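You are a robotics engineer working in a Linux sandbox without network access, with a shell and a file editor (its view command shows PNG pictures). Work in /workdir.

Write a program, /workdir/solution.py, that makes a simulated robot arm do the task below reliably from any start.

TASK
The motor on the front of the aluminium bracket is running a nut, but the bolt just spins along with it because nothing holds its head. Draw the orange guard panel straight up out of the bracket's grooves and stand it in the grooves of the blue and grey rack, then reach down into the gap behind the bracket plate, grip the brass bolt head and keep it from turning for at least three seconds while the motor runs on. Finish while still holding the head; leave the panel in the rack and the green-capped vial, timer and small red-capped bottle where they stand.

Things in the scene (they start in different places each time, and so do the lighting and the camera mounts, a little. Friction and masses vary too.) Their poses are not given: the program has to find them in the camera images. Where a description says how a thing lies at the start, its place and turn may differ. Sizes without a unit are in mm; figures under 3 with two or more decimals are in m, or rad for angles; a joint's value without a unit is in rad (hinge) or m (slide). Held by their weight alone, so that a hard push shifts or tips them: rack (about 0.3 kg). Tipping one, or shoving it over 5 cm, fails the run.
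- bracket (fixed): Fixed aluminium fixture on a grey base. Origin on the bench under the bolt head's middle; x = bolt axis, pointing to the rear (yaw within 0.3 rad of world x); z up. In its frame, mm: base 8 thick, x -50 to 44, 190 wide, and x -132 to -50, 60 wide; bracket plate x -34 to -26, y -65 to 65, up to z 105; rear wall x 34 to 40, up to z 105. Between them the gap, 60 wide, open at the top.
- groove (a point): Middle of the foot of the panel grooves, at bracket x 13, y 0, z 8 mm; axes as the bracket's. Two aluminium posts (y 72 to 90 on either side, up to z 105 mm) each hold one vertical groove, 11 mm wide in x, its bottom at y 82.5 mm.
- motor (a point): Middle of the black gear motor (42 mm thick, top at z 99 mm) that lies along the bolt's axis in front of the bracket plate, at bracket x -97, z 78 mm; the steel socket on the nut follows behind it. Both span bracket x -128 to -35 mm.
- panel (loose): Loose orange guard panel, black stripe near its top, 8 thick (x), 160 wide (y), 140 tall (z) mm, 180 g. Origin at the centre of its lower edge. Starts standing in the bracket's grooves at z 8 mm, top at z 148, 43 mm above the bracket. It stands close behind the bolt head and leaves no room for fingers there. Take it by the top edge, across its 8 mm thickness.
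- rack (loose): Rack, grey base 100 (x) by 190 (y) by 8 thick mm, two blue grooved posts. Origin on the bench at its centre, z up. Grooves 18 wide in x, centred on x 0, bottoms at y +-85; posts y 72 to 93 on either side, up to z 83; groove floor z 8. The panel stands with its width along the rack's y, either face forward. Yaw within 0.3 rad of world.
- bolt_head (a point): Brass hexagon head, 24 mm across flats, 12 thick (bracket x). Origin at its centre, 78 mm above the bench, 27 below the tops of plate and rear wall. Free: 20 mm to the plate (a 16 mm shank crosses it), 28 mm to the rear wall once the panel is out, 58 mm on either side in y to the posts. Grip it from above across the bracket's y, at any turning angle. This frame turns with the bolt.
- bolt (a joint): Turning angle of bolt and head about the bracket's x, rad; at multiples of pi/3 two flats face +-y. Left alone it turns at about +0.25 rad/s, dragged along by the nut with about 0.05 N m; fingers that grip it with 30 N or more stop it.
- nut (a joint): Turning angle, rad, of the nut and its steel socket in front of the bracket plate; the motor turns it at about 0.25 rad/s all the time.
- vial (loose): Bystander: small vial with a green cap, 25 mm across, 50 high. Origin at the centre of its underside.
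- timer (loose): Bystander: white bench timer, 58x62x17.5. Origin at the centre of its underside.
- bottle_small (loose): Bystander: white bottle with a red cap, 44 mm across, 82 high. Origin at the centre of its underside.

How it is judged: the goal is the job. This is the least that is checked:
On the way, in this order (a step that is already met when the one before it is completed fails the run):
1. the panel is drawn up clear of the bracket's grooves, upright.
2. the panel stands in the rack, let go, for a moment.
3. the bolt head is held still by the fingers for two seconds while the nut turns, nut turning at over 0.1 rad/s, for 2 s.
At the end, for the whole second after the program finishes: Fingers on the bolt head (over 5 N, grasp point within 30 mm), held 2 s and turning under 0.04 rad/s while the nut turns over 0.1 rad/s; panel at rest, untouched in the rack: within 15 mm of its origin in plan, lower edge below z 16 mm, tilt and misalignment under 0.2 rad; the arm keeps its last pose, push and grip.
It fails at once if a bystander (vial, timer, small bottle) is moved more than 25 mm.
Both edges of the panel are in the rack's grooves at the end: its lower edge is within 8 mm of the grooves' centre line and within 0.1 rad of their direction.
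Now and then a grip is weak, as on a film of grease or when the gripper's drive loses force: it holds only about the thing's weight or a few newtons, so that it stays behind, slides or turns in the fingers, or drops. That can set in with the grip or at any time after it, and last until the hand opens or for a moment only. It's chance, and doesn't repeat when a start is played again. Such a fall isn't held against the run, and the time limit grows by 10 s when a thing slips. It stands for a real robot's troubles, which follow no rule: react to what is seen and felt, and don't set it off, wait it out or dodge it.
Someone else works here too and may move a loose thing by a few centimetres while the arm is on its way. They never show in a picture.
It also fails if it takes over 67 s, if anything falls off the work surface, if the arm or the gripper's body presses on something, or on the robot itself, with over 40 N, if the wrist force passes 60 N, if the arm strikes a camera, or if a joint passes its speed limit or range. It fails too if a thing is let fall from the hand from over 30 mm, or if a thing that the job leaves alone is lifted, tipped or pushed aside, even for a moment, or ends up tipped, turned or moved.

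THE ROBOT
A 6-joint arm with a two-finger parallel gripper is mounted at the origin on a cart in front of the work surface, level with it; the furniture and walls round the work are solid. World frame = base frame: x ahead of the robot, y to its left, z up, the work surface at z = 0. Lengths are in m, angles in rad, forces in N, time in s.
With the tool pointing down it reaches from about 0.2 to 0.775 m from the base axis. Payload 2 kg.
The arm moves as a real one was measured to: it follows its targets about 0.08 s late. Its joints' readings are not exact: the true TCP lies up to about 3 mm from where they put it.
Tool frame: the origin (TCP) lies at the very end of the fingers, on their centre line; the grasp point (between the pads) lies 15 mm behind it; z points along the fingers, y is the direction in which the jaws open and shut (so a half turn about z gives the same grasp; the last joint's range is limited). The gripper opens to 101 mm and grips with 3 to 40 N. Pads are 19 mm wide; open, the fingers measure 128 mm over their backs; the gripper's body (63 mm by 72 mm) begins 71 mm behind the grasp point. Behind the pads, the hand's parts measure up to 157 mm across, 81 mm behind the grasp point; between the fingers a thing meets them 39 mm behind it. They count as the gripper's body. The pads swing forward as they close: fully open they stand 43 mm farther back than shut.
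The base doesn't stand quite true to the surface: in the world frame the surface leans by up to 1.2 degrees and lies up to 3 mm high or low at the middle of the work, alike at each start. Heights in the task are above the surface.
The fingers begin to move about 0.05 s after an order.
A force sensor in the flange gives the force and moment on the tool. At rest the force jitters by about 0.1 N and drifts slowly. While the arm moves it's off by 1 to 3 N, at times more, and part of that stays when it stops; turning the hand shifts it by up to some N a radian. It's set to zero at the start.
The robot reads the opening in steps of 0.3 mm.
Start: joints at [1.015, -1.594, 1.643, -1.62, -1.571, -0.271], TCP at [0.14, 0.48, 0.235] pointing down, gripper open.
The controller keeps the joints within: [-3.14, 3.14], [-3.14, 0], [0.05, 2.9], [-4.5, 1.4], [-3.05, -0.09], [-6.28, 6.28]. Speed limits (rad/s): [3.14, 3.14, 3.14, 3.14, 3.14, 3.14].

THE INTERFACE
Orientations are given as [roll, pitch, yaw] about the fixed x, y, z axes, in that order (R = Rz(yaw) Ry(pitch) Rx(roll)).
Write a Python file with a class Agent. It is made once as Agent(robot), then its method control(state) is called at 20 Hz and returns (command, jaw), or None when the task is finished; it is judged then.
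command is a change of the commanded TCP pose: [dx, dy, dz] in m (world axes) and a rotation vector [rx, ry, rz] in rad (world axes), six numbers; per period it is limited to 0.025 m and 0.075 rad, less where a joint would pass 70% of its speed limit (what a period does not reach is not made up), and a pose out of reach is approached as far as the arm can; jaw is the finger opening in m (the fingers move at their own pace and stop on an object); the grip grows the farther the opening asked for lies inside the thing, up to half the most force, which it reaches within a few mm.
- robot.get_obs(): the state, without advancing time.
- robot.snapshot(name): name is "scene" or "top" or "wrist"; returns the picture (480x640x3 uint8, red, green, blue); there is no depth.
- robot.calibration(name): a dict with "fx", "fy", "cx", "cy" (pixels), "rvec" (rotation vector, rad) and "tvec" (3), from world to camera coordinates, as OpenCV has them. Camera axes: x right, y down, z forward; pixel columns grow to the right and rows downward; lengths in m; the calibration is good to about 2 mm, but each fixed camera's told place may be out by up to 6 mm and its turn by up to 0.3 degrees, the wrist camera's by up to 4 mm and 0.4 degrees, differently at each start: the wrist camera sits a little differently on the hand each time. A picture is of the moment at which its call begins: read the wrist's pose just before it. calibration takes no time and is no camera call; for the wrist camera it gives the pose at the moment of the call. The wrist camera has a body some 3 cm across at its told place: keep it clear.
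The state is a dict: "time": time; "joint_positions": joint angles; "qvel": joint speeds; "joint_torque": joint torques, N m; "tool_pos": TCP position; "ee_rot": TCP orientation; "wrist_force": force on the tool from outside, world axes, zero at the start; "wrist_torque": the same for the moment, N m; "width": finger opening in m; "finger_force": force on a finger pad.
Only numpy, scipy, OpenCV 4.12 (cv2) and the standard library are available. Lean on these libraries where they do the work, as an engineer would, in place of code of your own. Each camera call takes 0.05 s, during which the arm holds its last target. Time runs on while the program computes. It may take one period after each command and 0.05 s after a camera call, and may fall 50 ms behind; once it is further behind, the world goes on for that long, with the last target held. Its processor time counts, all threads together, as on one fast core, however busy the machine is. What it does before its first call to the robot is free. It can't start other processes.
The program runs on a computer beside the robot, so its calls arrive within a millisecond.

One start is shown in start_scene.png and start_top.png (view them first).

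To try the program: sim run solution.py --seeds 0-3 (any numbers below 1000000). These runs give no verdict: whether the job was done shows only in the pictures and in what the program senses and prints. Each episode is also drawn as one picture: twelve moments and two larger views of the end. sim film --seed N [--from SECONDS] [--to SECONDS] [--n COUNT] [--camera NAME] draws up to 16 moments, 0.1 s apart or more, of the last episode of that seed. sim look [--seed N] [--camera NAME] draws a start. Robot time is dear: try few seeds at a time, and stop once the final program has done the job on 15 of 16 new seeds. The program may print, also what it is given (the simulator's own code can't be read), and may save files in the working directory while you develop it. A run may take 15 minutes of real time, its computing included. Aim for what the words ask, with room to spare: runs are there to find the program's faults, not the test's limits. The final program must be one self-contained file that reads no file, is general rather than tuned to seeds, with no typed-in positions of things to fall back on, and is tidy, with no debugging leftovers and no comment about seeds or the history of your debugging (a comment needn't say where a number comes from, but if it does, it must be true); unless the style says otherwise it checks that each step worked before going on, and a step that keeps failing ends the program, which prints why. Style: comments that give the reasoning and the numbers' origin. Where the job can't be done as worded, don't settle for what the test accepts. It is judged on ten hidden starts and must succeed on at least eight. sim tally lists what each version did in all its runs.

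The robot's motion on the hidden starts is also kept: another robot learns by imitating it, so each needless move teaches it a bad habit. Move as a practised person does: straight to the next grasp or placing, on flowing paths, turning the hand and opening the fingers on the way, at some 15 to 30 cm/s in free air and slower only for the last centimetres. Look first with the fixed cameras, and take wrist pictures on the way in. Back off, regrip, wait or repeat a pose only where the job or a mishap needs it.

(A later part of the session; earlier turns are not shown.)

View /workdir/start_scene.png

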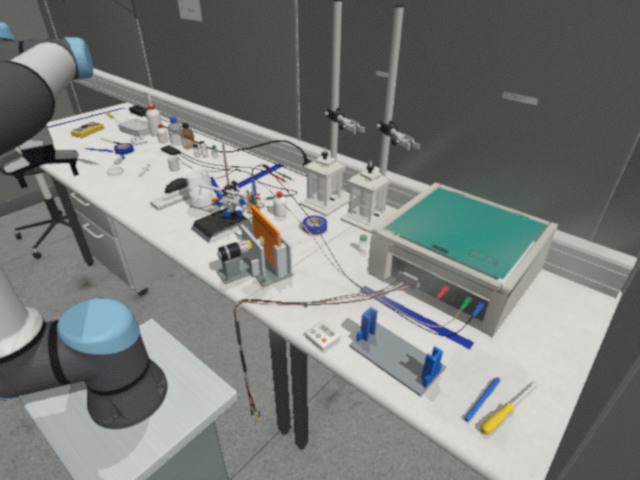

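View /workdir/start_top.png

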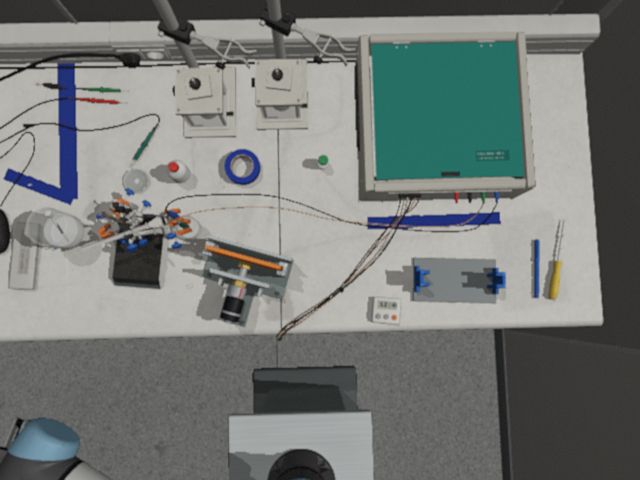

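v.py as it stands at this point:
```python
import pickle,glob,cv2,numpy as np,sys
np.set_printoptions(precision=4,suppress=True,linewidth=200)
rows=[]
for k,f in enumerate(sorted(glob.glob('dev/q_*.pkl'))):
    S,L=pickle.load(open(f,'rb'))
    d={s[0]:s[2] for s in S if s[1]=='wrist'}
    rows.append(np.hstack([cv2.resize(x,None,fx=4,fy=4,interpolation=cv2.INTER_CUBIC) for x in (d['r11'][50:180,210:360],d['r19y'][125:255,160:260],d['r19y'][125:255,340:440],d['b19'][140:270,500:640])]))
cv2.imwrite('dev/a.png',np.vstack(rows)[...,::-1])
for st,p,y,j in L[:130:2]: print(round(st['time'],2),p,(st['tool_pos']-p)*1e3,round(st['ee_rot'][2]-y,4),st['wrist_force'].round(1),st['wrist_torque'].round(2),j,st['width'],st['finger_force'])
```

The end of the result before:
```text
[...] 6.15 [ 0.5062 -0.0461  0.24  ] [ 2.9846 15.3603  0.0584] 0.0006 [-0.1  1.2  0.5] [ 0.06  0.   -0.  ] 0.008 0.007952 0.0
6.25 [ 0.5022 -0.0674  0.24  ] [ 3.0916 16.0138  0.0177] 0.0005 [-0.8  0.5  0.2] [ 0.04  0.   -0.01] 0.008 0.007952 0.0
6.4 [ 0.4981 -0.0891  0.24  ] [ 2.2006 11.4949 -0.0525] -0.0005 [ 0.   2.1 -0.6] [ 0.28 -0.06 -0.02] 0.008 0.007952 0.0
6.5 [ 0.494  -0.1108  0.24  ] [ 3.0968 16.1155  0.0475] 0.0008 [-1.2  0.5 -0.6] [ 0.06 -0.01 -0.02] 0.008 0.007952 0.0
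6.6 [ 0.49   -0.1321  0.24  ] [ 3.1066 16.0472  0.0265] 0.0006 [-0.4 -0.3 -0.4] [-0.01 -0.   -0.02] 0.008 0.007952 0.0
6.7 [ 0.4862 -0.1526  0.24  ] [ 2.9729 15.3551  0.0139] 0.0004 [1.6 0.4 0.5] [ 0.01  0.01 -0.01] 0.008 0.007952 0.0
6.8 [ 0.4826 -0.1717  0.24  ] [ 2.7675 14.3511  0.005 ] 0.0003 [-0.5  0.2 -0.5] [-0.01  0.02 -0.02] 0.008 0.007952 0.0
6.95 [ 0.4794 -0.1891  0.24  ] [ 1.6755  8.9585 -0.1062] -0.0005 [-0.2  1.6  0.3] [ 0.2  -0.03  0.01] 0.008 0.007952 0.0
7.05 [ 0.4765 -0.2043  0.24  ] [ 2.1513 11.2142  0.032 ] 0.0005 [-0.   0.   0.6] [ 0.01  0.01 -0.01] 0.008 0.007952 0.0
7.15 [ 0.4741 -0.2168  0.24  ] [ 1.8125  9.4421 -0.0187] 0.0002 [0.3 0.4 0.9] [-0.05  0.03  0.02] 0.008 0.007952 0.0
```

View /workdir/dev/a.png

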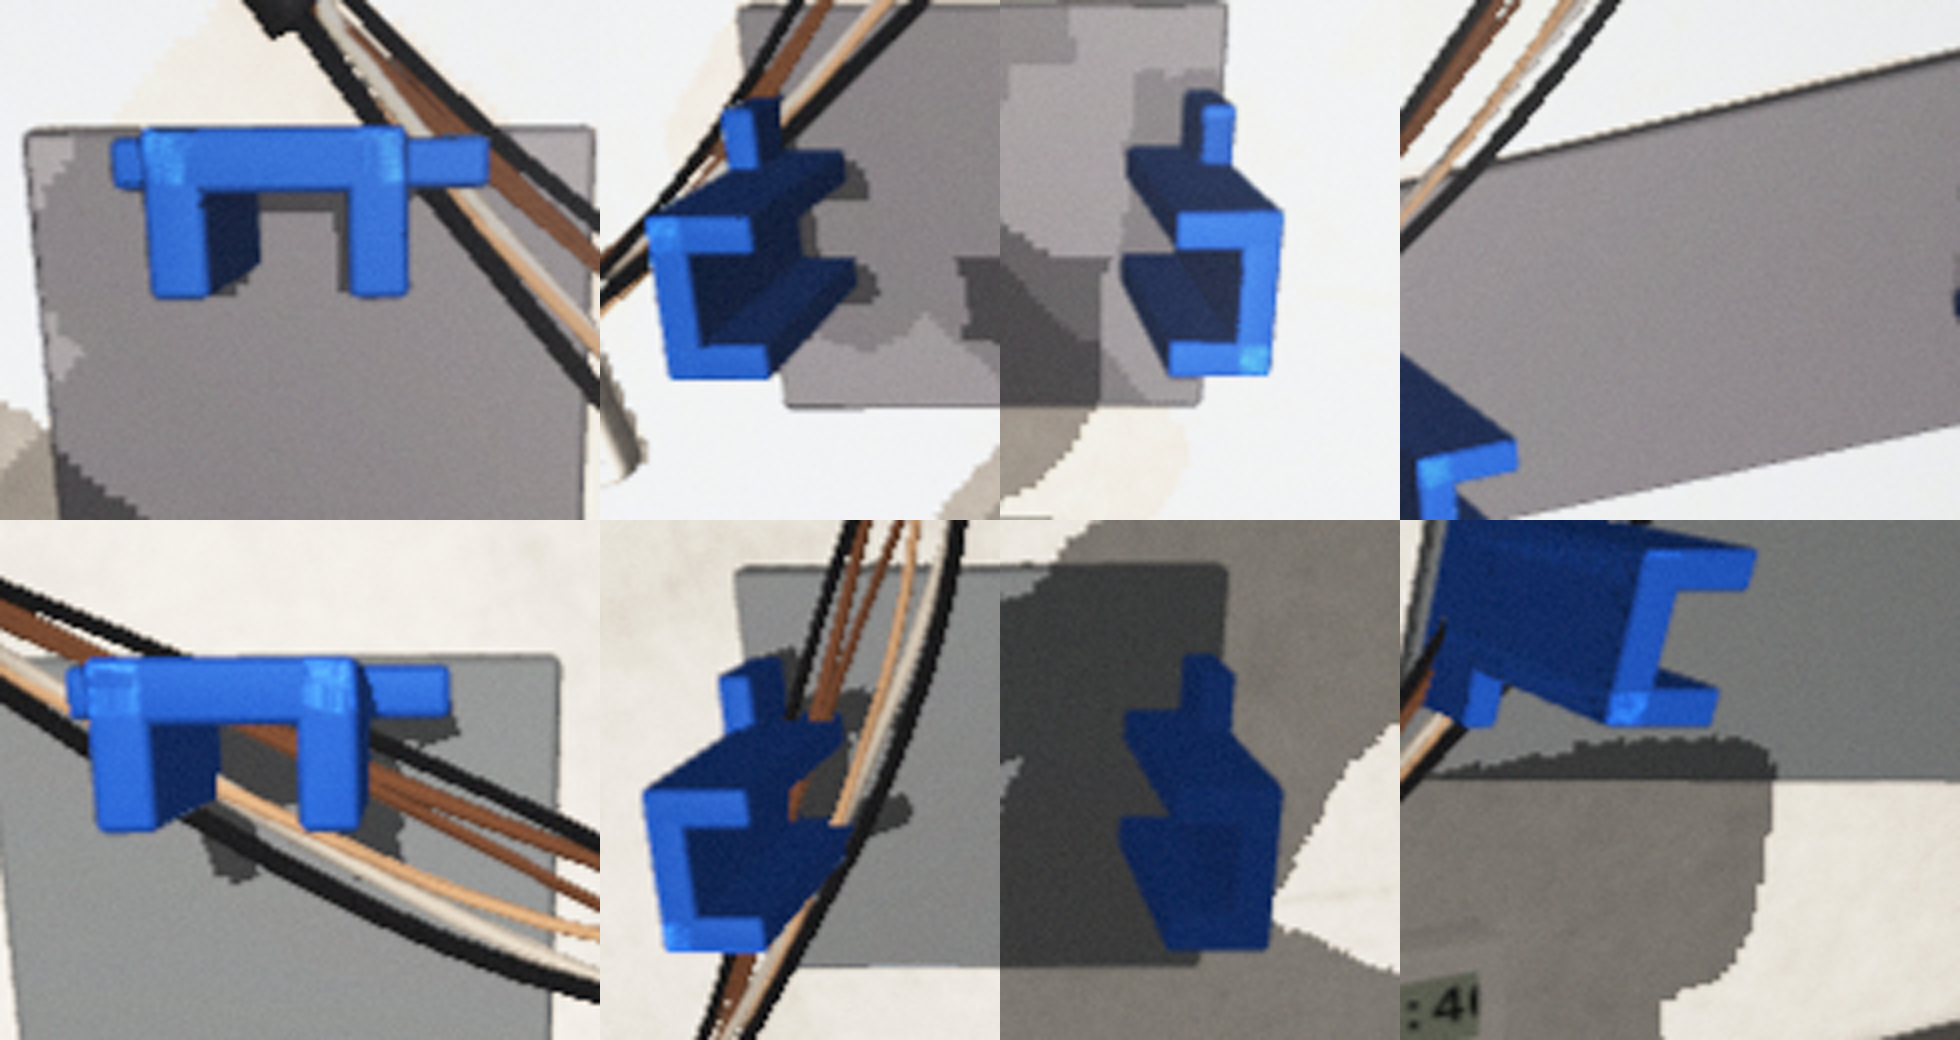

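```bash
cd /workdir; cat > vis.py <<'E'
import itertools

import cv2
import numpy as np
from scipy.spatial.transform import Rotation

cv2.setNumThreads(1)  # processor time of all threads counts, so more of them gain nothing

MM = 1e-3

def pose(xyz=(0, 0, 0), rotvec=(0, 0, 0)):
    """4x4 transform from a translation and a rotation vector."""
    T = np.eye(4)
    T[:3, :3] = cv2.Rodrigues(np.array(rotvec, float))[0]
    T[:3, 3] = xyz
    return T


def upright(xyz, yaw):
    return pose(xyz, (0, 0, yaw))


def yaw_of(T):
    return np.arctan2(-T[0, 1], T[1, 1])


def apply(T, points):
    return np.asarray(points) @ T[:3, :3].T + T[:3, 3]


def difference(A, B):
    """Translation and rotation vector of B in the frame of A."""
    D = np.linalg.inv(A) @ B
    return np.r_[D[:3, 3], cv2.Rodrigues(D[:3, :3])[0].ravel()]


def boxes(*ranges):
    """Boxes given as (x0, x1, y0, y1, z0, z1) in mm -> array [box, low/high corner, xyz] in m."""
    return np.sort(np.reshape(ranges, (-1, 3, 2)), axis=2).transpose(0, 2, 1) * MM


def entry_depth(origin, targets, solid):
    """Where each ray origin -> target first meets the boxes: 1 is at the target, inf is a miss."""
    rays = (targets - origin)[:, None, None, :]
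    t = (solid - origin) / np.where(np.abs(rays) < 1e-9, 1e-9, rays)
    near, far = t.min(axis=2).max(axis=2), t.max(axis=2).min(axis=2)
    return np.where((near < far) & (far > 0), near, np.inf).min(axis=1)


class Shape:
    """A one-coloured thing made of boxes, with points strewn along the boxes' edges."""

    def __init__(self, solid, colour, spacing):
        self.solid, self.colour = solid, colour
        points, normals = [], []
        for box, axis, i, j in itertools.product(solid, range(3), (0, 1), (0, 1)):
            a, b = (axis + 1) % 3, (axis + 2) % 3
            n = max(1, round((box[1, axis] - box[0, axis]) / spacing))
            for along in np.linspace(box[0, axis], box[1, axis], 2 * n + 1)[1::2]:
                p = np.empty(3)
                p[[axis, a, b]] = along, box[i, a], box[j, b]
                points.append(p)
                normals.append([np.eye(3)[a] * (2 * i - 1), np.eye(3)[b] * (2 * j - 1), np.eye(3)[axis]])
        self.points = np.array(points)
        self.face_a, self.face_b, self.tangent = np.array(normals).transpose(1, 0, 2)

    def outline(self, eye, gap):
        """Edge points on the outline as seen from eye, and the outward direction at each."""
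        sight = self.points - eye
        rim = (sight * self.face_a).sum(1) * (sight * self.face_b).sum(1) < 0
        points, out = self.points[rim], np.cross(sight[rim], self.tangent[rim])
        out *= np.sign((out * (self.face_a + self.face_b)[rim]).sum(1, keepdims=True))
        out /= np.linalg.norm(out, axis=1, keepdims=True)
        free = np.isinf(entry_depth(eye, points + gap * out, self.solid))
        return points[free], out[free]


class View:
    """One picture with its camera model."""

    def __init__(self, image, calibration):
        self.image = image
        self.hsv = cv2.cvtColor(image, cv2.COLOR_RGB2HSV)
        self.focal = np.array([calibration["fx"], calibration["fy"]])
        self.centre = np.array([calibration["cx"], calibration["cy"]])
        self.camera = np.linalg.inv(pose(calibration["tvec"], calibration["rvec"]))
        self.blockers = []  # (pose, boxes) of things known to stand in the line of sight

    def mask(self, colour):
        return cv2.inRange(self.hsv, *colour)

    def project(self, points):
        p = apply(np.linalg.inv(self.camera), points)
        return p[..., :2] / p[..., 2:] * self.focal + self.centre

    def at_height(self, pixels, z):
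        """World points at height z that are seen at these pixels."""
        xy = (np.atleast_2d(pixels) - self.centre) / self.focal
        rays = np.c_[xy, np.ones(len(xy))] @ self.camera[:3, :3].T
        eye = self.camera[:3, 3]
        return eye + rays * (z - eye[2]) / rays[:, 2:]

    def sees(self, points):
        pixels = self.project(points)
        seen = ((pixels > 4) & (pixels < np.array(self.image.shape[1::-1]) - 5)).all(axis=1)
        for T, solid in self.blockers:
            back = np.linalg.inv(T)
            seen &= entry_depth(apply(back, self.camera[:3, 3]), apply(back, points), solid) > 1
        return seen

    def edge_offsets(self, pixels, normals, colour, reach):
        """Distance (px) along each normal to the nearest place where the colour ends; nan if none."""
        steps = np.arange(-reach - 3, reach + 4, dtype=np.float32)
        grid = (pixels[:, None] + steps[:, None] * normals[:, None]).astype(np.float32)
        rgb = cv2.remap(self.image, grid, None, cv2.INTER_LINEAR)
        inside = cv2.inRange(cv2.cvtColor(rgb, cv2.COLOR_RGB2HSV), *colour) > 0
        ends = inside[:, 1:-4] & inside[:, 2:-3] & ~inside[:, 3:-2] & ~inside[:, 4:-1]
        nearest = np.where(ends, np.abs(steps[2:-3] + 0.5), np.inf).argmin(axis=1)
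        # Blur mixes the two sides' colours, so the inner colour's share in the samples across
        # the edge adds up to the edge's place, whatever the colour thresholds are.
        rows = np.arange(len(pixels))[:, None]
        strip = rgb[rows, nearest[:, None] + np.arange(1, 5)].astype(float)
        contrast = strip[:, :1] - strip[:, 3:]
        share = ((strip[:, 1:3] - strip[:, 3:]) * contrast).sum(2) / ((contrast ** 2).sum(2) + 1)
        offsets = steps[nearest + 1] + 0.5 + share.clip(0, 1).sum(1)
        return np.where(ends.any(axis=1), offsets, np.nan)


def fit(views, shape, guess, spread, reaches, dbg=None):
    """Pose that lays the shape's outline on the colour edges in the views."""
    T, spread = guess, np.maximum(spread, 1e-6)
    for reach in reaches:
        rows, offsets, total = [], [], 0
        for view in views:
            eye = apply(np.linalg.inv(T), view.camera[:3, 3])
            pixel_size = np.linalg.norm(eye - shape.points.mean(axis=0)) / view.focal[0]
            points, out = shape.outline(eye, 2 * pixel_size)
            seen = view.sees(apply(T, points))
            points, out = points[seen], out[seen]
            if not len(points):
                continue
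            pixels = view.project(apply(T, points))
            normals = (view.project(apply(T, points + MM * out)) - pixels) / MM
            scale = np.linalg.norm(normals, axis=1, keepdims=True)  # px per m, outward
            found = view.edge_offsets(pixels, normals / scale, shape.colour, reach)
            ok = np.isfinite(found)
            rows.append((np.c_[out, np.cross(points, out)] * scale)[ok])
            offsets.append(found[ok])
            total += len(points)
            if dbg is not None: dbg.append((view,pixels,normals/scale,found))
        if total < 10:
            return guess, 0.0
        J, r = np.vstack(rows), np.concatenate(offsets)
        drift, step = difference(guess, T), np.zeros(6)
        for width in (reach, reach / 2, reach / 4, 0.7):
            w = 1 / np.sqrt(1 + ((r - J @ step) / max(width, 0.7)) ** 2)
            step = np.linalg.lstsq(np.vstack([J * w[:, None], np.diag(1 / spread)]),
                                   np.r_[r * w, -drift / spread], rcond=None)[0]
        T = T @ pose(step[:3], step[3:])
    return T, np.sum(np.abs(r - J @ step) < 1.2) / total

ORANGE = ((4, 130, 40), (21, 255, 255))
BLUE = ((101, 120, 25), (113, 255, 255))
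DARK = ((0, 0, 0), (180, 255, 55))
PANEL = Shape(boxes((-4, 4, -80, 80, 0, 140)), ORANGE, 4 * MM)
def posts(W=17,F=33,H=28):
  return Shape(boxes(*[b for s in (1, -1) for b in ((-W, W, 85 * s, 93 * s, 8, 83), (9, W, 72 * s, 85 * s, 8, 83),(-9, -W, 72 * s, 85 * s, 8, 83),(-F, F, 85 * s, 93 * s, 8, H))]), BLUE, 4 * MM)
POSTS=posts()
BRACKET=boxes((-34,-26,-65,65,0,105),(34,40,-95,95,0,105),(-1,7.5,72,90,0,105),(18.5,27,72,90,0,105),(-1,27,82.5,90,0,105),(-1,7.5,-72,-90,0,105),(18.5,27,-72,-90,0,105),(-1,27,-82.5,-90,0,105),(-26,6,-14,14,64,92))
E
cat > t1.py <<'E'
from vis import *
import pickle,glob,time
np.set_printoptions(precision=4,suppress=True,linewidth=200)
def tool(o):
    T=np.eye(4);T[:3,:3]=Rotation.from_euler('xyz',o['ee_rot']).as_matrix();T[:3,3]=o['tool_pos'];return T
def draw(d,k=4,size=None):
    v,p,n,f=d;im=cv2.resize(v.image,None,fx=k,fy=k,interpolation=cv2.INTER_CUBIC)
    for a,b,c in zip(p,n,f):
        cv2.circle(im,tuple(np.round((a+.5)*k-.5).astype(int)),1,(0,255,0) if abs(c)<1.2 else (255,0,0),-1)
    lo=np.maximum((p.min(0)-8)*k,0).astype(int);hi=((p.max(0)+8)*k).astype(int)
    return im[lo[1]:hi[1],lo[0]:hi[0]]
def sheet(ims,fn,W=1900):
    out=np.zeros((6000,W,3),'uint8');x=y=h=0
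    for i in ims:
        i=i[:,:W]
        if x+i.shape[1]>W:x=0;y+=h;h=0
        out[y:y+i.shape[0],x:x+i.shape[1]]=i;x+=i.shape[1]+4;h=max(h,i.shape[0]+4)
    cv2.imwrite(fn,out[:y+h,:,::-1])
def six(T): return np.r_[T[:3,3]*1e3,T[0,2],T[1,2],yaw_of(T)]
def pads(v,o,ret=43,hw=9.5):
    w=o['width']*500;Tt=tool(o)
    eye=apply(np.linalg.inv(Tt),v.camera[:3,3])
    sh=Shape(boxes((-hw,hw,w,w+4,-ret-15,-ret),(-hw,hw,-w,-w-4,-ret-15,-ret))-eye,DARK,1*MM)
    d=[];G=Tt@pose(eye);T,q=fit([v],sh,G,[.003]*3+[.004]*3,(14,6,3,2),d)
    return G,T,q,d
if __name__=='__main__':
  ims=[]
  for f in sorted(glob.glob('dev/p_*.pkl')):
    D=pickle.load(open(f,'rb'));v=View(*D['wrist'])
    G,T,q,d=pads(v,D['obs']);print(difference(G,T)*1e3,q)
  ims.append(draw(d[-1]))
  for f,r0 in zip(sorted(glob.glob('dev/q_*.pkl')),((.419,-.211,-.022),(.471,-.2345,-.306))):
    S,L=pickle.load(open(f,'rb'))
    G,T,q,d=pads(View(*S[0][2:4]),S[0][4]);print('pads',difference(G,T)*1e3,q)
    Tt=tool(S[0][4]);C=np.linalg.inv(Tt)@G@np.linalg.inv(T)@Tt
    pc={'1':(.5308,.0407,-.26),'6':(.5253,.0563,-.299)}[f[-5]]
    for tag,n,im,c,o in S[1:]:
        v=View(im,c)
        if n=='wrist': Tt=tool(o);v.camera=Tt@C@np.linalg.inv(Tt)@v.camera
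        if tag in('start','r24','r11','r19y','p22') and (n,tag) not in(('wrist','p22'),('top','r24')):
            d=[];t=time.process_time();T,q=fit([v],POSTS,upright((*r0[:2],0),r0[2]),[.02,.02,.004]+([.02,.02] if n=='wrist' else [0,0])+[.05],(10,5,3,2),d)
            print('rack',tag,n,six(T),round(q,2),round(time.process_time()-t,3))
            if tag!='p22':ims.append(draw(d[-1],2 if n=='wrist' else 4))
        if tag in('start','p22','p17','b19','in') and (n=='wrist' or tag=='start'):
            g=upright((*pc[:2],.008),pc[2]);d=[]
            for re in ((12,6),(4,3,2)):
                v.blockers=[(g@pose((-.013,0,-.008)),BRACKET)]
                if n=='wrist':w=o['width']*500;v.blockers.append((Tt,boxes((-11,11,w-1,w+16,-40,0),(-11,11,-w+1,-w-16,-40,0),(-20,20,-80,80,-120,-35))))
                g,q=fit([v],PANEL,g,[.02,.02,.004,.01,.02,.05],re,d)
            print('   panel',tag,n,six(g@pose((0,0,.14))),round(q,2))
            if tag!='in':ims.append(draw(d[-1],2 if n=='wrist' else 4))
  sheet(ims,'dev/a.png')
E
python3 t1.py
```

View /workdir/dev/a.png

```text
[ 0.2972  0.7307 -3.0144  1.0771 -0.6129 -1.7097] 0.47368421052631576
[-1.6694 -1.9267 -2.0782  1.8535 -0.7961 -1.4631] 0.48026315789473684
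[-2.0744  1.8482 -2.8525  1.8487 -0.9247 -2.7149] 0.47368421052631576
[-3.1456  1.1437 -1.017  -1.7365 -1.1557  1.627 ] 0.48026315789473684
[ 2.3129  1.489   0.6157 -1.1812  0.5779  0.5666] 0.47368421052631576
[ 0.0651  0.6453  1.8054  1.6164  0.2364 -2.8789] 0.48026315789473684
pads [ 0.0603  0.6431  1.8209  1.6947  0.2958 -2.9631] 0.48026315789473684
rack start scene [ 419.1036 -212.4428   -0.9209    0.       -0.        0.016 ] 0.17 0.008
   panel start scene [539.0325  47.4553 142.7715  -0.0124   0.0271  -0.2698] 0.88
rack start top [ 418.7688 -213.5004   -1.971    -0.        0.       -0.0244] 0.68 0.01
   panel start top [534.9755  41.744  145.4825  -0.0026   0.0053  -0.259 ] 0.93
   panel in wrist [530.8   40.7  148.     0.     0.    -0.26] 0.0
   panel in wrist [537.208   41.0344 148.1538  -0.0164   0.0011  -0.2486] 0.87
   panel in wrist [538.5324  37.3313 146.883   -0.0021   0.0051  -0.25  ] 0.98
   panel in wrist [538.3879  37.7296 147.7734   0.003    0.0027  -0.2534] 0.98
   panel in wrist [538.9472  37.716  147.8814   0.0137   0.0105  -0.2545] 0.95
   panel p22 wrist [539.0932  38.1813 147.4189   0.015    0.0085  -0.255 ] 0.94
rack p22 top [ 416.5225 -213.597    -1.4377    0.        0.        0.0038] 0.33 0.007
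rack p22 scene [ 426.898  -206.5073   -3.9991   -0.       -0.        0.0331] 0.23 0.007
   panel p17 wrist [531.7297  39.3187 148.904   -0.0387   0.0176  -0.2542] 0.66
rack r24 wrist [ 422.9031 -217.1733    3.9591    0.0048    0.0142   -0.0157] 0.6 0.008
rack r24 scene [ 428.7631 -205.3273   -3.0179    0.        0.        0.0667] 0.15 0.007
rack r11 wrist [ 422.3923 -216.844     2.6358    0.0198    0.0156   -0.0127] 0.6 0.008
rack r19y wrist [ 421.9131 -215.4876    1.3349    0.0183   -0.0012   -0.0211] 0.52 0.007
   panel b19 wrist [537.9909  39.4435 143.6404   0.0153   0.0006  -0.2573] 0.97
pads [-2.083   1.8404 -2.8538  1.7669 -0.9215 -2.6836] 0.47368421052631576
rack start scene [ 468.8906 -237.7011   -0.3176    0.       -0.       -0.2858] 0.2 0.007
   panel start scene [528.7886  58.8989 144.2969  -0.0175   0.0207  -0.3171] 0.92
rack start top [ 471.4869 -235.9967    1.4548    0.        0.       -0.3168] 0.76 0.008
   panel start top [529.5999  57.7258 143.3352  -0.0001   0.0081  -0.3003] 0.95
   panel in wrist [525.3    56.3   148.      0.      0.     -0.299] 0.0
   panel in wrist [521.9664  55.2206 147.9853   0.001    0.0005  -0.2813] 0.92
   panel in wrist [522.5625  53.8115 146.6558   0.0018   0.0056  -0.2883] 0.98
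   panel in wrist [523.037   53.7513 147.1739   0.0094   0.0067  -0.2947] 1.0
   panel in wrist [523.6275  54.2369 147.0861   0.0153   0.0061  -0.2967] 0.94
   panel p22 wrist [523.6452  54.3193 146.5908   0.0158   0.0066  -0.2962] 0.95
rack p22 top [ 471.6079 -236.0559    1.3144    0.        0.       -0.318 ] 0.78 0.008
rack p22 scene [ 468.7087 -236.4373   -0.6177    0.       -0.       -0.2783] 0.26 0.008
   panel p17 wrist [523.9946  54.3462 147.3663   0.0164   0.0068  -0.2949] 0.95
rack r24 wrist [ 465.2776 -237.1726    3.3315    0.0124    0.0073   -0.3009] 0.74 0.008
rack r24 scene [ 479.8942 -231.3212   -4.9511    0.        0.       -0.2421] 0.14 0.008
rack r11 wrist [ 465.7139 -237.6424    1.598     0.0187    0.0127   -0.2983] 0.68 0.008
rack r19y wrist [ 467.3468 -236.4554    1.6433    0.0034   -0.0011   -0.3083] 0.68 0.008
   panel b19 wrist [523.4619  55.691  144.3324   0.0158  -0.0006  -0.2954] 1.0
```

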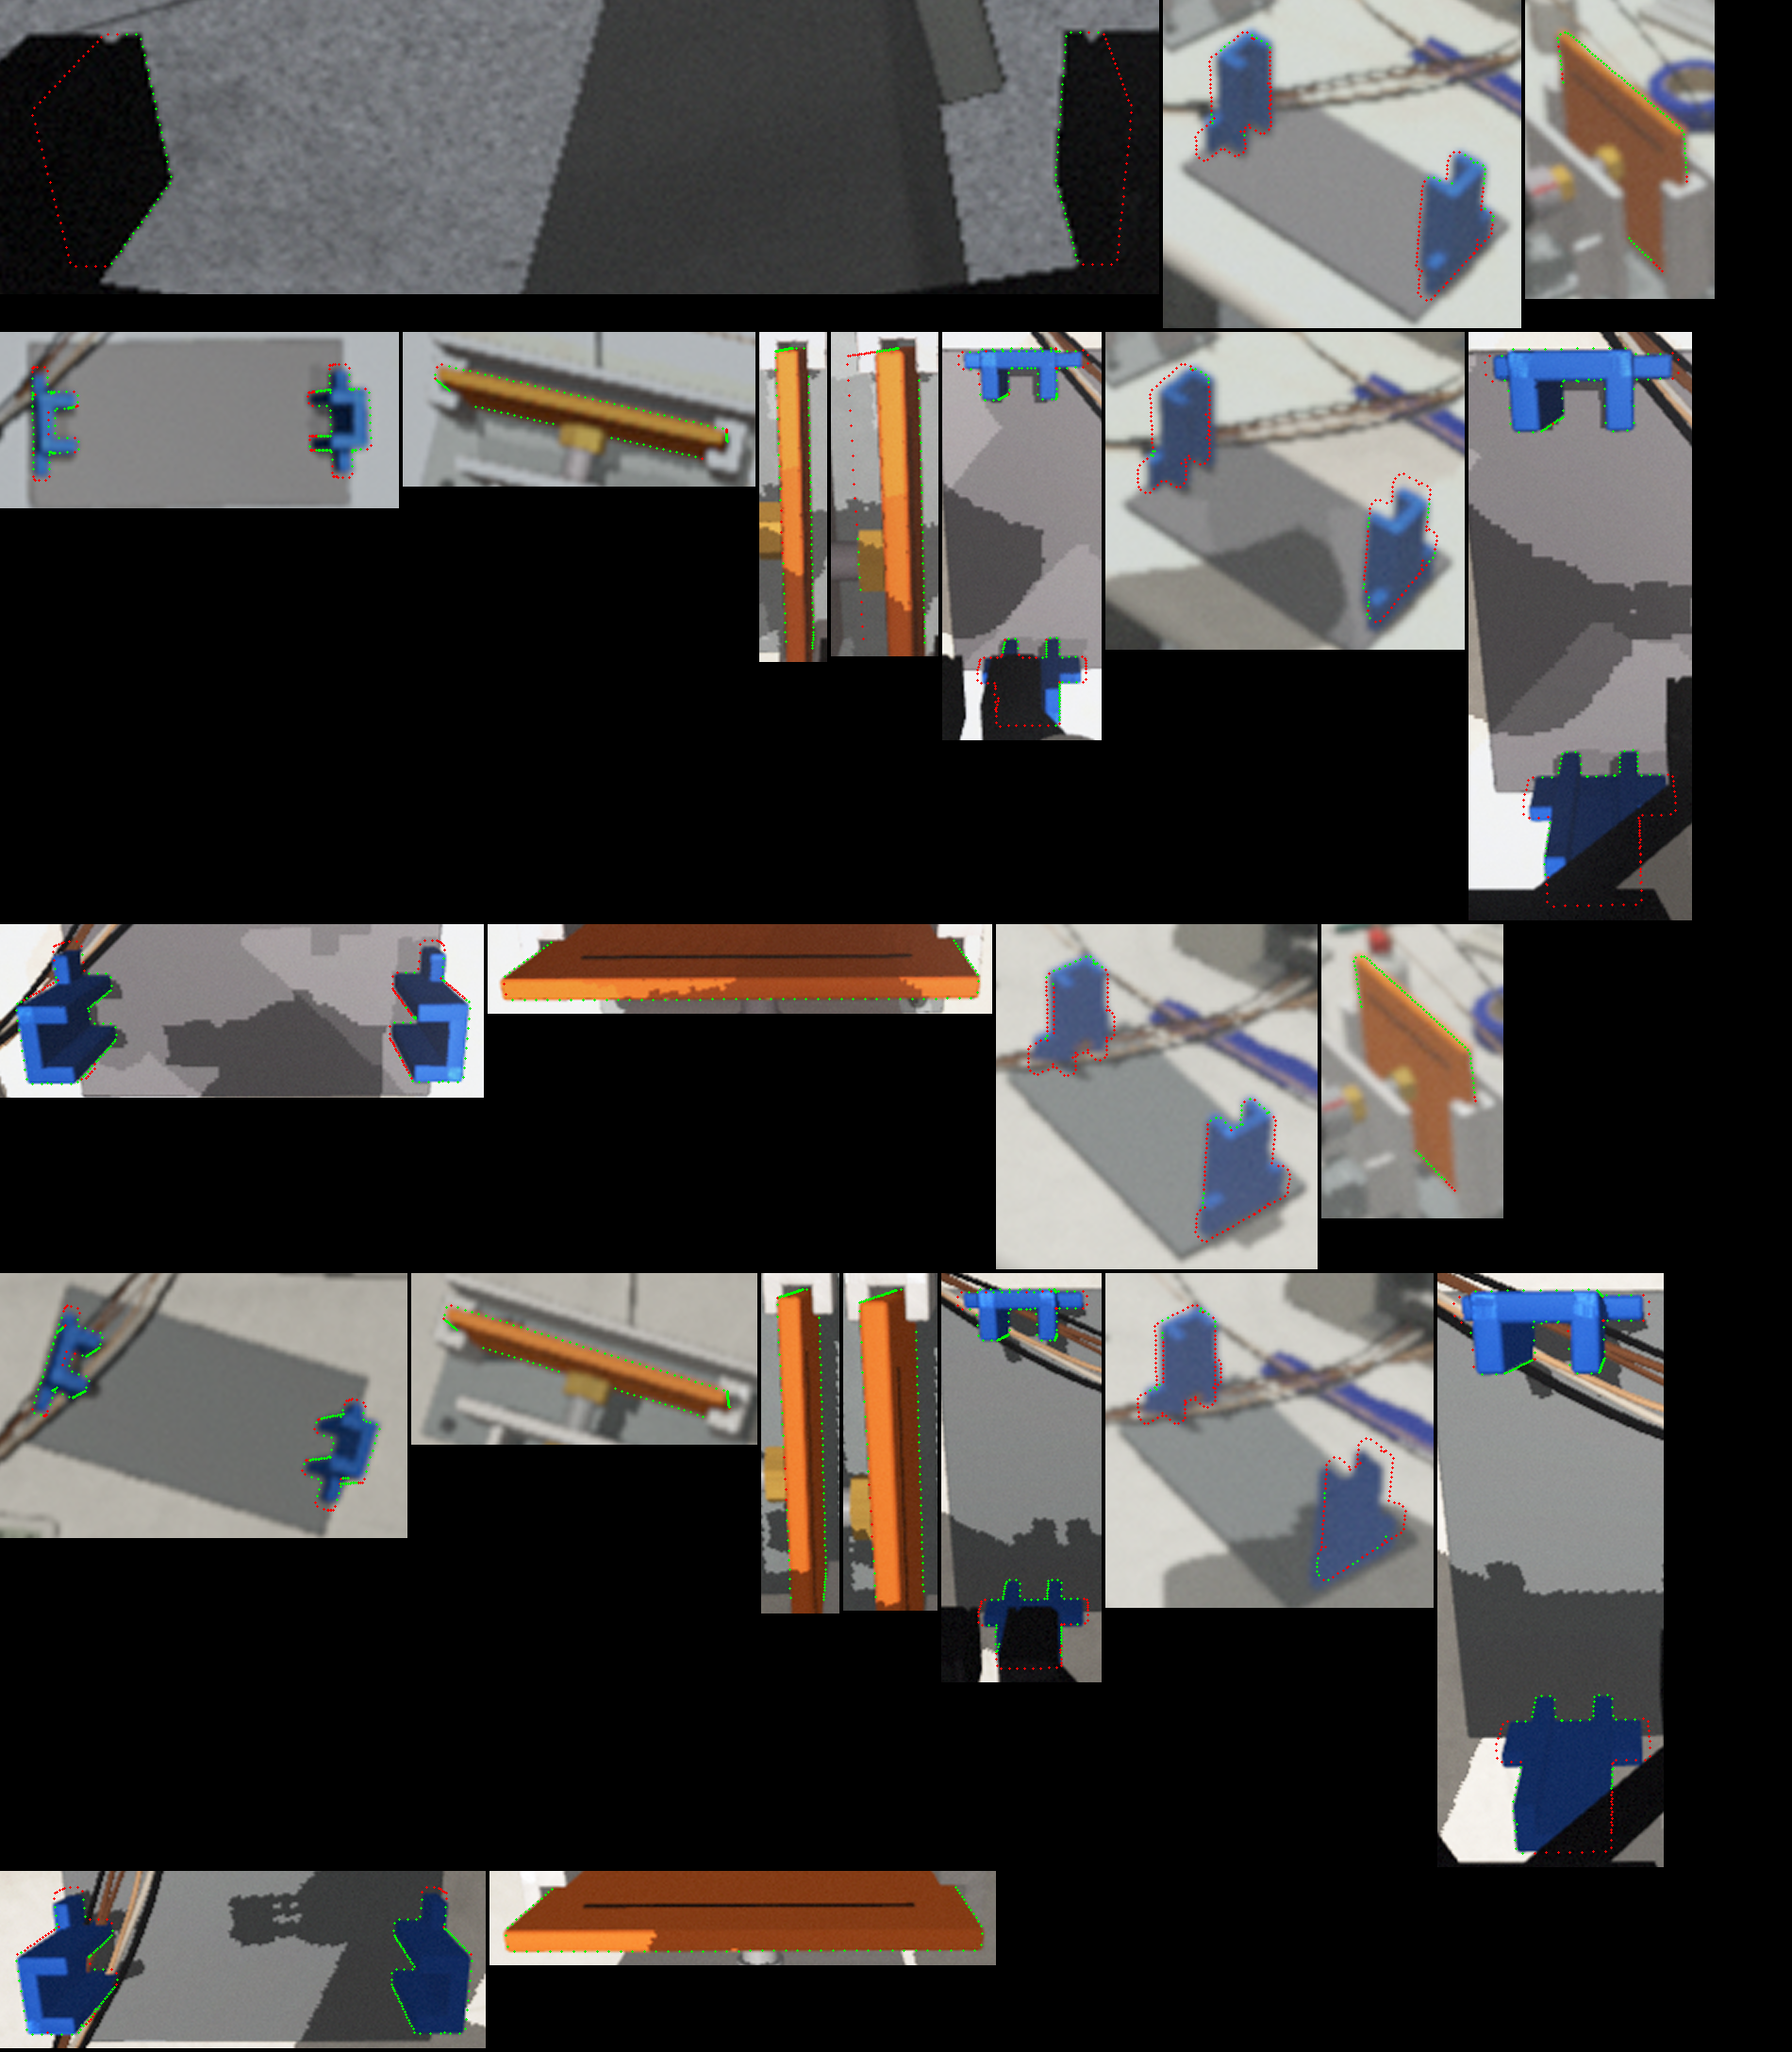

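```bash
cd /workdir; cat > t2.py <<'E'
from t1 import *
import vis
# dims
V=[]
for f,r0 in zip(sorted(glob.glob('dev/q_*.pkl')),((.422,-.216,-.015),(.466,-.237,-.30))):
    S,L=pickle.load(open(f,'rb'))
    for tag,n,im,c,o in S:
        if n=='wrist' and tag in('r11','r19y'):V.append((View(im,c),upright((*r0[:2],0),r0[2])))
for W,F,H in [(17,30,28),(17,29,28),(17,31,28),(17,30,24),(17,30,32),(16.5,30,28),(16,30,28),(16,29,28),(16,28,28)]:
    sh=posts(W,F,H);e=[]
    for v,g in V:
        d=[];T,q=fit([v],sh,g,[.02,.02,.004,.02,.02,.05],(10,5,3,2,2),d);e.append(np.nanmean(np.minimum(abs(d[-1][3]),2)))
    print(W,F,H,np.round(e,2),np.mean(e))
for f in sorted(glob.glob('dev/p_*.pkl')):
    D=pickle.load(open(f,'rb'))
    for n in('scene','top'):
        v=View(*D[n]);s=''
        for col in(((4,80,40),(30,255,255)),((98,70,25),(125,255,255))):
            m=cv2.erode(v.mask(col),np.ones((3,3)));k,l,st,ce=cv2.connectedComponentsWithStats(m)
            for i in np.argsort(-st[1:,4])[:4 if col[0][0]>50 else 1]+1:
                if ce[i][1]>215: s+=' %s:%s'%(ce[i].astype(int),np.percentile(v.hsv[l==i][:,:2],[5,95],axis=0).T.astype(int).ravel())
        print(n,s)
for f in sorted(glob.glob('dev/q_*.pkl')):
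    S,L=pickle.load(open(f,'rb'))
    for tag,n,im,c,o in S:
        if n=='wrist' and tag in('p17','r19y'):
            h=View(im,c).hsv[60:320,150:450].reshape(-1,3);h=h[(h[:,1]>130)&(h[:,2]>50)]
            print(tag,{i:c for i,c in enumerate(np.bincount(h[:,0]).tolist()) if c>10})
E
python3 t2.py
```

```text
17 30 28 [0.49 0.87 0.49 0.68] 0.632665370370981
17 29 28 [0.54 0.8  0.55 0.67] 0.6400530388030412
17 31 28 [0.59 0.87 0.57 0.75] 0.694489693559044
17 30 24 [0.5  0.89 0.49 0.71] 0.6480009462346601
17 30 32 [0.49 0.76 0.46 0.64] 0.5870598796127664
16.5 30 28 [0.51 0.7  0.45 0.56] 0.5558722001956573
16 30 28 [0.69 0.65 0.65 0.52] 0.6296038658791872
16 29 28 [0.58 0.59 0.73 0.51] 0.6000728271160926
16 28 28 [0.63 0.59 0.8  0.5 ] 0.6297737898154484
scene  [298 232]:[ 12  15 189 232] [ 98 315]:[ 99 102  83  99] [436 363]:[106 109 179 220] [370 322]:[107 109 180 214]
top  [291 242]:[ 10  20 147 216] [ 57 433]:[100 102  78  96] [442 219]:[114 115 153 173]
scene  [265 221]:[ 13  15 185 239] [404 345]:[106 108 183 212] [341 309]:[106 108 182 212] [449 329]:[113 115 167 195] [478 391]:[106 107 167 188]
top  [241 242]:[ 11  18 155 219]
scene  [282 222]:[ 11  14 133 170] [ 95 316]:[ 99 102  77  89] [379 314]:[109 112 102 148] [336 272]:[110 112 102 143]
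top  [278 247]:[ 11  21 142 210] [ 53 439]:[ 98 100  75  88] [446 229]:[114 115 175 196]
scene  [258 219]:[ 12  16 169 236] [ 93 310]:[ 99 101  72  94] [425 362]:[107 110 185 223] [369 313]:[107 110 184 220]
top  [251 256]:[ 11  20 142 211] [ 57 432]:[ 98 101  73  91] [438 217]:[114 115 182 202]
scene  [275 229]:[ 11  16 191 251] [ 95 337]:[ 98 100  72  91] [364 321]:[106 110 186 237] [315 284]:[106 110 186 240]
top  [254 238]:[ 10  20 149 234] [ 53 430]:[ 98 100  71  83] [436 224]:[114 115 156 173]
scene  [287 223]:[ 10  15 127 169] [ 89 321]:[ 98 101  77  91] [362 322]:[107 111 102 159] [307 287]:[108 111 103 155]
top  [275 248]:[ 11  22 146 225] [ 44 458]:[ 98 101  74  97] [436 231]:[114 115 170 187]
p17 {7: 72, 8: 424, 9: 1444, 10: 699, 11: 203, 12: 148, 13: 446, 14: 125, 15: 65, 16: 80, 17: 756, 18: 594, 19: 142, 116: 254, 117: 69}
r19y {9: 36, 10: 203, 11: 159, 12: 25, 13: 17, 103: 15, 106: 24, 107: 32, 108: 287, 109: 894, 110: 834, 111: 793, 112: 502, 113: 155, 114: 21}
p17 {8: 26, 9: 404, 10: 2413, 11: 932, 12: 674, 13: 1109, 18: 54, 19: 440, 20: 202, 113: 17, 114: 40, 115: 196, 116: 242, 117: 64, 118: 22}
r19y {9: 53, 10: 267, 11: 221, 12: 44, 108: 33, 109: 626, 110: 2335, 111: 1239, 112: 160, 113: 13, 114: 15, 115: 1079, 116: 1691, 117: 104, 118: 37, 119: 20}
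```

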